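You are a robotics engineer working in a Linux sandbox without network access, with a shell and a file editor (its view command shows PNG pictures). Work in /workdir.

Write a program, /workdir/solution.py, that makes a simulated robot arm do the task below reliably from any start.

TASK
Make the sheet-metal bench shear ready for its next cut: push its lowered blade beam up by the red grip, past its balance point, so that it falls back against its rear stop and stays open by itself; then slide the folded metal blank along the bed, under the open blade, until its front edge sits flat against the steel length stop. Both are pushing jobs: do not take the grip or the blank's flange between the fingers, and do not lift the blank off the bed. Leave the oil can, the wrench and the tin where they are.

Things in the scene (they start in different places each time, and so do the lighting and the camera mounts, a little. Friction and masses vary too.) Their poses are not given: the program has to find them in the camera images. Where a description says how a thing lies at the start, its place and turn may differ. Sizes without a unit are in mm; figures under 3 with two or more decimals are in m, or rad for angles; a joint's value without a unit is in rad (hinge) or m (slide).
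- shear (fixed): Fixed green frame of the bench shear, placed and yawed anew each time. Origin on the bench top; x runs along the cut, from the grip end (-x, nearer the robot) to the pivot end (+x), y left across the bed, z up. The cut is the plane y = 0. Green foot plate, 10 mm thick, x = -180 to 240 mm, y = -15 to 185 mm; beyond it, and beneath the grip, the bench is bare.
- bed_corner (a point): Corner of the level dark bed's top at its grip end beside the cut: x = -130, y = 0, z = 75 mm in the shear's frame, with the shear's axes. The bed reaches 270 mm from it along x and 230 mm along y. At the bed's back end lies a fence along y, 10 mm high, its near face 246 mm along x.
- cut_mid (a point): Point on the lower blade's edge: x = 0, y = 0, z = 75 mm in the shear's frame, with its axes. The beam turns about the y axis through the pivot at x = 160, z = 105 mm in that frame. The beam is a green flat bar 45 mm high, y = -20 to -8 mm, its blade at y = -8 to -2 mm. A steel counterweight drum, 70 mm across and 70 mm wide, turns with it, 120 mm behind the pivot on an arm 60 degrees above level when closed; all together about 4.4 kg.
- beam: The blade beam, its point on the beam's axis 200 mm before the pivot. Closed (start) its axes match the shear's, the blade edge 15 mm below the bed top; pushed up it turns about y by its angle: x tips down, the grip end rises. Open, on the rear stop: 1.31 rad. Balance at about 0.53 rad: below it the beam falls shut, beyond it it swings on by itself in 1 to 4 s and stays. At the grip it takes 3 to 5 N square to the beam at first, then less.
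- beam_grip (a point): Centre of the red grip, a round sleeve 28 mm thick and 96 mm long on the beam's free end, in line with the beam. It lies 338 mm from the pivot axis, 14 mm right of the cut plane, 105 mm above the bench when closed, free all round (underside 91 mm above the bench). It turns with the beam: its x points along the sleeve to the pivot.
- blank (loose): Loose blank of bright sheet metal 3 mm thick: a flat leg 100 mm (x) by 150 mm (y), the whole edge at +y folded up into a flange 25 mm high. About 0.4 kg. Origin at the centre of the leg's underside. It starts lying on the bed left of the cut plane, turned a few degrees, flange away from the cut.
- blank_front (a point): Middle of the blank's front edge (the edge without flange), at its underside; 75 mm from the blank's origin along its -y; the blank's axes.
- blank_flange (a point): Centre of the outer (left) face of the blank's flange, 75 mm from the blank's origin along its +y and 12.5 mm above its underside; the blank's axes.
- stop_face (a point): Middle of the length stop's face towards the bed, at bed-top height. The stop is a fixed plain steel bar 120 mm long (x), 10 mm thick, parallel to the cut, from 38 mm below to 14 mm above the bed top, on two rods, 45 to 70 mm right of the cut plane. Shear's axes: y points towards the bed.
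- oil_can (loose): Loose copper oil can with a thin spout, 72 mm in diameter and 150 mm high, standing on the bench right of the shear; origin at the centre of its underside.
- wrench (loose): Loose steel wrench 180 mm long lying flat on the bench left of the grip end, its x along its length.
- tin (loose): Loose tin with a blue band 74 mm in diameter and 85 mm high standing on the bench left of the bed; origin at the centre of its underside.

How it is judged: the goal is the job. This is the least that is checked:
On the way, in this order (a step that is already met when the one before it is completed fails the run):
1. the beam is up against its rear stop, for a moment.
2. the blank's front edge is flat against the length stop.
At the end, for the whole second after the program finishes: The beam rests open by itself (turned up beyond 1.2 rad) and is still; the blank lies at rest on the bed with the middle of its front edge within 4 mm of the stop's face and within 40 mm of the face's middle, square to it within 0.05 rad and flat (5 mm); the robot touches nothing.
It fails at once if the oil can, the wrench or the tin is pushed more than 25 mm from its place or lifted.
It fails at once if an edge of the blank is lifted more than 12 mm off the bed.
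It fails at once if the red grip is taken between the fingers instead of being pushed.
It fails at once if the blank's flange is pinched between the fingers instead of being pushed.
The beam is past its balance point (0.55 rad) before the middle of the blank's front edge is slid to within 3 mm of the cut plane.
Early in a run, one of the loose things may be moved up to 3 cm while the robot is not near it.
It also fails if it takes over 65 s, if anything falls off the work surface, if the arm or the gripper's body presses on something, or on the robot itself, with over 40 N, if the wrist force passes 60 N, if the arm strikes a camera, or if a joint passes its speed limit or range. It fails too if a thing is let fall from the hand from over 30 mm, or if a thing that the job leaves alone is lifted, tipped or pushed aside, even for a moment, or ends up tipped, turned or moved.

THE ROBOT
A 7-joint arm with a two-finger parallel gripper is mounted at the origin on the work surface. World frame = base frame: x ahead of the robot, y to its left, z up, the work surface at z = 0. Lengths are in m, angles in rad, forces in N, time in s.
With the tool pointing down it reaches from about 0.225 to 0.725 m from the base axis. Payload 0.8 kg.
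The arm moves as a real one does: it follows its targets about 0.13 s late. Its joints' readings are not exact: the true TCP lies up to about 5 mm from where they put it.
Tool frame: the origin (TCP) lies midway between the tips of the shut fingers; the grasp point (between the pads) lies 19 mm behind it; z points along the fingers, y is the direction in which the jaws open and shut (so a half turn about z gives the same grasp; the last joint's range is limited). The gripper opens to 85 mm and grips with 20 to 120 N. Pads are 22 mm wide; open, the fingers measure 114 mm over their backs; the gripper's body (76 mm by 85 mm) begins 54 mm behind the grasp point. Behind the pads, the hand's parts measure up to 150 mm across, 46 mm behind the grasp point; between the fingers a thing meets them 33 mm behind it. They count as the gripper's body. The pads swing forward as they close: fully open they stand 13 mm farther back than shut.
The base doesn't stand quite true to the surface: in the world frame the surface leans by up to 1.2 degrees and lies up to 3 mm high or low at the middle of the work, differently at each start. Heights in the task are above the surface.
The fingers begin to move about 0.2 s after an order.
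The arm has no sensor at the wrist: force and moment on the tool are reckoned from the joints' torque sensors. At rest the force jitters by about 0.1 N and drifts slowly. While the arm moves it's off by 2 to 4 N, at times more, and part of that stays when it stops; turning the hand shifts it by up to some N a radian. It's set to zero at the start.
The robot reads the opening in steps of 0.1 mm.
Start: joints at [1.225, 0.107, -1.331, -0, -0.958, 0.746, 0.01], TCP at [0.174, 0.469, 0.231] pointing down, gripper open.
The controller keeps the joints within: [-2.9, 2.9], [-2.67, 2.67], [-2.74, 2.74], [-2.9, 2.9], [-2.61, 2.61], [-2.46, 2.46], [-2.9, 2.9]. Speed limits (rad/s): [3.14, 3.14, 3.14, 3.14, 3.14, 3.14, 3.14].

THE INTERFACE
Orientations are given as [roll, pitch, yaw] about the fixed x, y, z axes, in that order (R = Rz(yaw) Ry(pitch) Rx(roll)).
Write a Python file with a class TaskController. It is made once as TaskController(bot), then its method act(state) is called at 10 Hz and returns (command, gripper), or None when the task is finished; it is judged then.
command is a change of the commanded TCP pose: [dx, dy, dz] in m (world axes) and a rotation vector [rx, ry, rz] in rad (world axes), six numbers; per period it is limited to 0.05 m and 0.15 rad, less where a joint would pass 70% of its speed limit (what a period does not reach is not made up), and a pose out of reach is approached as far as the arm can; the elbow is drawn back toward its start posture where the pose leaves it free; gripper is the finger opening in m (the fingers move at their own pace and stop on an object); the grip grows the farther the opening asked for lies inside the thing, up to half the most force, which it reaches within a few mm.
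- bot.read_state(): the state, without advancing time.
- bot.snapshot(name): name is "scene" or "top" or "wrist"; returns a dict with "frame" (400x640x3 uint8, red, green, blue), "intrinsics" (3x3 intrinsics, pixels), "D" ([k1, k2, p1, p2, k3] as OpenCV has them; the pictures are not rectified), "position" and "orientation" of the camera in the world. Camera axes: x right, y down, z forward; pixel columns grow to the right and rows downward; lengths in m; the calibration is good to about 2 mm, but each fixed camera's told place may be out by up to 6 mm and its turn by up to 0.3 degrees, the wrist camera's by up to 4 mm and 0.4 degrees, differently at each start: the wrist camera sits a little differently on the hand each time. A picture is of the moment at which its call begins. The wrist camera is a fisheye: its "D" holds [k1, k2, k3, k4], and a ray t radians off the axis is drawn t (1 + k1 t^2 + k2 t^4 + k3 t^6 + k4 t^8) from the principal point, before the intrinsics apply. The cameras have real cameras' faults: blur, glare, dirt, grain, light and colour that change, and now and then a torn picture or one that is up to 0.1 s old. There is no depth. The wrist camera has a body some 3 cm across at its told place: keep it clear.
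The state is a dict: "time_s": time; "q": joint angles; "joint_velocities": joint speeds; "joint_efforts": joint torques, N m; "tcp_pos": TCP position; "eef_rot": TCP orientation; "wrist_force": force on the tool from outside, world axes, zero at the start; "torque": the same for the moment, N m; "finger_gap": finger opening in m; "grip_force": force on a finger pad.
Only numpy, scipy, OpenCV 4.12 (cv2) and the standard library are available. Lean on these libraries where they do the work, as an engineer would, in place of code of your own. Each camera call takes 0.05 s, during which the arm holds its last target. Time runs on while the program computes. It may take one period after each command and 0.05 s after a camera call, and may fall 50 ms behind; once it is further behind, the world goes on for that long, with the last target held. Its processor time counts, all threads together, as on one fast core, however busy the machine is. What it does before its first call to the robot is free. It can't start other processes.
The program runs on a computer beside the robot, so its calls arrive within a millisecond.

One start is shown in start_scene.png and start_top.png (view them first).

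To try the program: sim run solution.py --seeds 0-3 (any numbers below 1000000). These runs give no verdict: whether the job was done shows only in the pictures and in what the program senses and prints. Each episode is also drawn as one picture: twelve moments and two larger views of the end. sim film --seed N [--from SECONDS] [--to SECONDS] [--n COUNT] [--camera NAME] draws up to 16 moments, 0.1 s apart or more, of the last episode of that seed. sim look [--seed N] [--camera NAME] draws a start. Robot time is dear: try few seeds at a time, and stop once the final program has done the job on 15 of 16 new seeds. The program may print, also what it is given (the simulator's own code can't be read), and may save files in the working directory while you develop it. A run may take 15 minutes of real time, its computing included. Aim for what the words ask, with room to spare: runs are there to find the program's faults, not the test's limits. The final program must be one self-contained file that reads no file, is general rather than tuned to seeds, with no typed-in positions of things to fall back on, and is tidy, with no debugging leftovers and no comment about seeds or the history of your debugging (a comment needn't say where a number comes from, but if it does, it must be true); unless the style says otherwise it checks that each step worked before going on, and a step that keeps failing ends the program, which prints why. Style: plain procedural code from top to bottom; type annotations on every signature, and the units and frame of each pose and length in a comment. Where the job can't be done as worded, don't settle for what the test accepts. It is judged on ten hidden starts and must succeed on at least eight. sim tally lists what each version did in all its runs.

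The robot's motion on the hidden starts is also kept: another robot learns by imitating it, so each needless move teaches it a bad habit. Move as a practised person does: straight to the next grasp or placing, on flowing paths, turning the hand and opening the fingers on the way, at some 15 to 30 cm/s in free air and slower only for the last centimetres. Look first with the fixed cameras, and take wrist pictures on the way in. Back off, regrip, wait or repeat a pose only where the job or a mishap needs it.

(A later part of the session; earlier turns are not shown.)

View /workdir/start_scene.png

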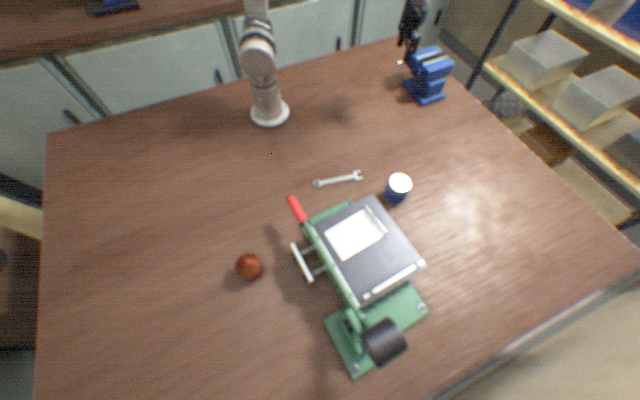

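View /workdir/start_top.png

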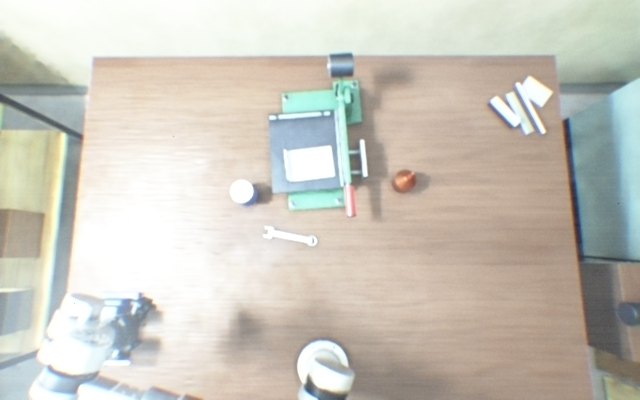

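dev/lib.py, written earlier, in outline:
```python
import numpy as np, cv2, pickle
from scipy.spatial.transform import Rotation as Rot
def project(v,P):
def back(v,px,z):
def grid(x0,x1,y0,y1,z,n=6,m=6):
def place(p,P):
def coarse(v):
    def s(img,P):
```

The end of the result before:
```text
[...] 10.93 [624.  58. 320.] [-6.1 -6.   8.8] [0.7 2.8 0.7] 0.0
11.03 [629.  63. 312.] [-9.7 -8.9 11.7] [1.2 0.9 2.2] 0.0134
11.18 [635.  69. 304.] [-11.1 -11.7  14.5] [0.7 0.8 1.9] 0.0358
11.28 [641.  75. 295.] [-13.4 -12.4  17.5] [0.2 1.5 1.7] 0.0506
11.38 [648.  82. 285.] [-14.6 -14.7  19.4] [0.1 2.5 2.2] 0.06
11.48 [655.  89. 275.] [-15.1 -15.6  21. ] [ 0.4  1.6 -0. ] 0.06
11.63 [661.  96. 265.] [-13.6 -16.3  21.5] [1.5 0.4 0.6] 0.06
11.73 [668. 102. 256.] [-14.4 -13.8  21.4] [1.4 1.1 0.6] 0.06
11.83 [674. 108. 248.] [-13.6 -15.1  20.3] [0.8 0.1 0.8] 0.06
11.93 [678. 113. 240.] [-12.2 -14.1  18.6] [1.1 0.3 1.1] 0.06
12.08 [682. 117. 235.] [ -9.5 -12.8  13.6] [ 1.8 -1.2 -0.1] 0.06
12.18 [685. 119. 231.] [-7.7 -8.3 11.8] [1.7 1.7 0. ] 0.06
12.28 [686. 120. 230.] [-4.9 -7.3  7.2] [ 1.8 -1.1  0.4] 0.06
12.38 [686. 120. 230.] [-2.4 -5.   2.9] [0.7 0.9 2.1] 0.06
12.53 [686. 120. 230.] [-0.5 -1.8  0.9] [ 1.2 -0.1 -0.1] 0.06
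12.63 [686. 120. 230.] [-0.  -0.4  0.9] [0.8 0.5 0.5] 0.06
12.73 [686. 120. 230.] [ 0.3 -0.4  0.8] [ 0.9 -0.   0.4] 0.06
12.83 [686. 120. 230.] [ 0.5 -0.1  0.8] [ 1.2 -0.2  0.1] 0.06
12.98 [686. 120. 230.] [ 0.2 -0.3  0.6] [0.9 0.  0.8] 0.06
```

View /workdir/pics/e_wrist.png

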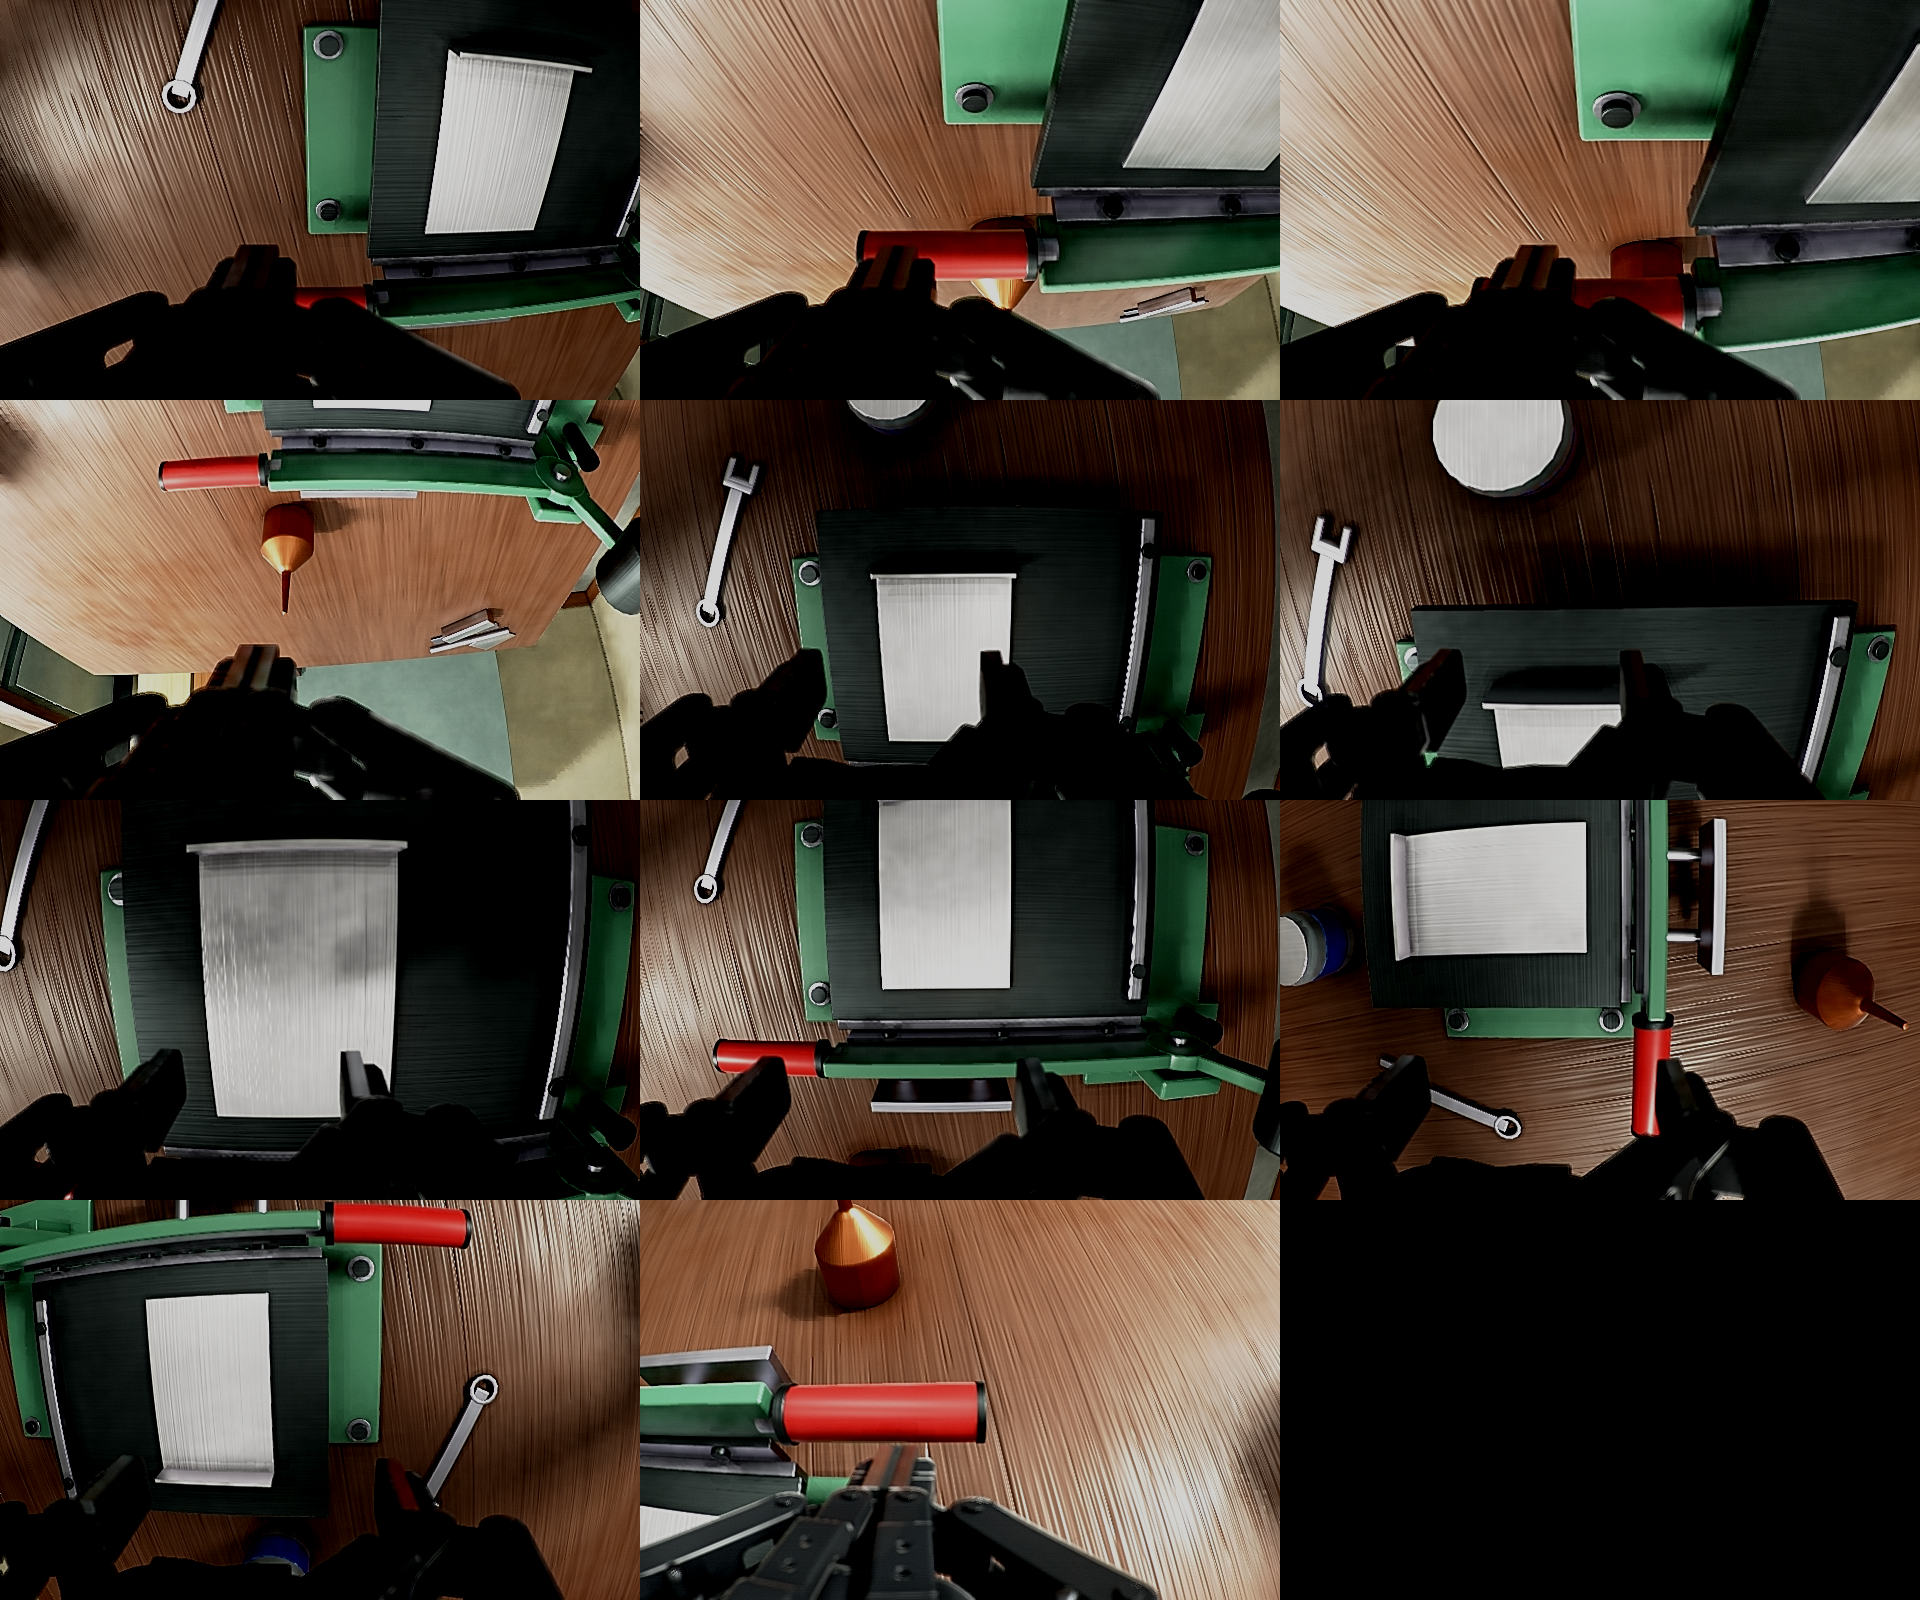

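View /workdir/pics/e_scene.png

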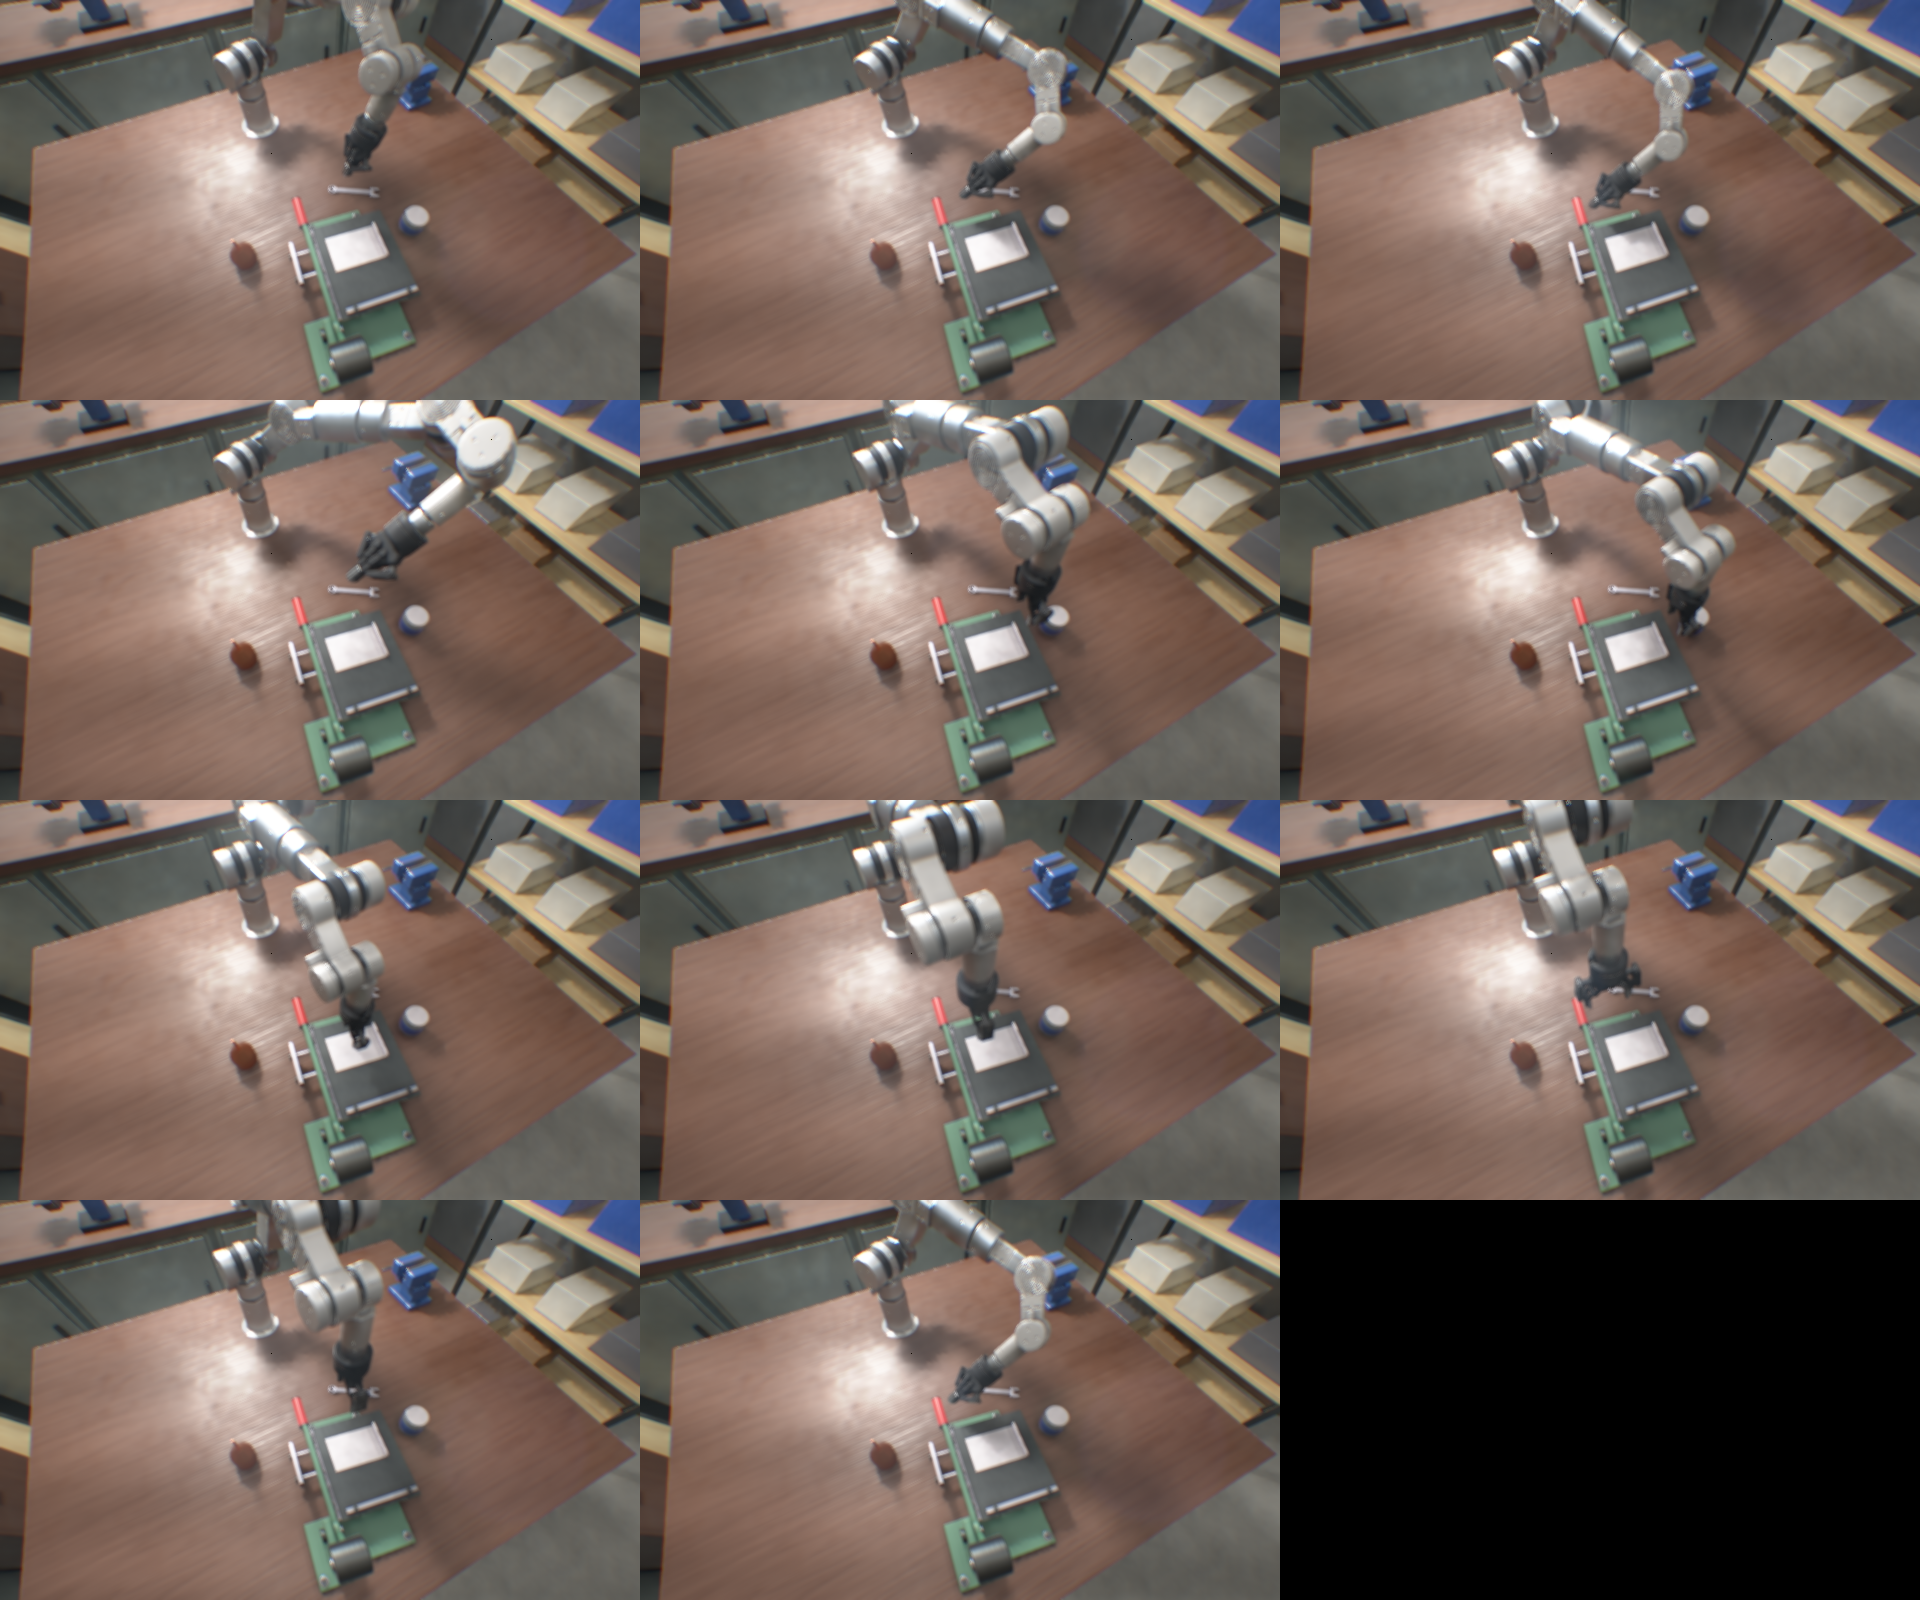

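```bash
cd /workdir; cat > dev/kin.py <<'E'
import sys;sys.path.insert(0,'dev')
from lib import *
from scipy.optimize import least_squares
log,pics,p=pickle.load(open('data/ex1.pkl','rb'))
Q=np.array([l[0]['q'] for l in log]);P=np.array([l[0]['tcp_pos'] for l in log]);RR=Rot.from_euler('xyz',[l[0]['eef_rot'] for l in log])
import itertools
def chain(Q,sg):
    R=Rot.identity(len(Q));out=[]
    for i,a in enumerate('zyyzyyz'):
        R=R*Rot.from_euler(a,sg[i]*Q[:,i]);out.append(R)
    return out
for s4,s7 in itertools.product((1,-1),(1,-1)):
    sg=[1,1,-1,s4,-1,1,s7];c=chain(Q,sg)
    e=(c[-1].inv()*RR);print(sg,(e*e[0].inv()).magnitude().max(),e[0].as_rotvec())
    if (e*e[0].inv()).magnitude().max()<.02:
        A=np.concatenate([np.tile(np.array([0,0,1.])[None,:,None],(len(Q),1,1))]+[c[i].as_matrix()[:,:,2:] for i in (1,2,4,5)]+[c[i].as_matrix()[:,:,1:2] for i in (1,4)],2).reshape(-1,7)
        x,*_=np.linalg.lstsq(A,P.ravel(),rcond=None);print(x,np.abs(A@x-P.ravel()).max())
for n,s,v in pics[::12]:
    R=Rot.from_euler('xyz',s['eef_rot'])
    if n!='scene':print(n,R.inv().apply(v['position']-s['tcp_pos']),(R.inv()*Rot.from_euler('xyz',v['orientation'])).as_euler('xyz'))
ims=[v['frame'][...,::-1] for n,s,v in pics if n=='m']
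ims=[ims[i] for i in (2,3,4,5,7,8,9,16,21,22,23,26)]
cv2.imwrite(f'pics/e.png',np.vstack([np.hstack(ims[i:i+3]) for i in (0,3,6,9)]))
E
python3 dev/kin.py
```

View /workdir/pics/e.png

```text
[1, 1, -1, 1, -1, 1, 1] 1.7629430497290892e-15 [7.95670001e-16 3.48786850e-16 3.14159265e+00]
[ 0.27982  0.30012  0.39249  0.11636  0.31376  0.00547 -0.01052] 4.440892098500626e-16
[1, 1, -1, 1, -1, 1, -1] 3.140145729946534 [-7.79791993e-16 -3.51989441e-16 -3.12150561e+00]
[1, 1, -1, -1, -1, 1, 1] 1.5841861519980034 [3.92263621e-05 3.90550595e-03 3.14124887e+00]
[1, 1, -1, -1, -1, 1, -1] 3.1399004667138475 [-7.31133699e-17 -3.88176552e-03 -3.12184456e+00]
m [ 0.07014589  0.02126477 -0.14240338] [-2.77150566e-01 -1.11267326e-03  1.57000933e+00]
m [ 0.07011936  0.02128918 -0.1423679 ] [-2.77129850e-01 -1.18358424e-03  1.57008450e+00]
m [ 0.0701599   0.02126359 -0.14242753] [-2.77103155e-01 -1.08169360e-03  1.57001907e+00]
m [ 0.0701506   0.02128951 -0.1423638 ] [-2.77157204e-01 -1.12216580e-03  1.57003005e+00]
wrist [ 0.07017831  0.0212628  -0.14238309] [-2.77104731e-01 -1.12322957e-03  1.56997746e+00]
m [ 0.07013934  0.0212653  -0.14239503] [-2.77150454e-01 -1.07444612e-03  1.56996557e+00]
m [ 0.0701751   0.02128561 -0.14241269] [-2.77143795e-01 -1.03422551e-03  1.57003420e+00]
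```

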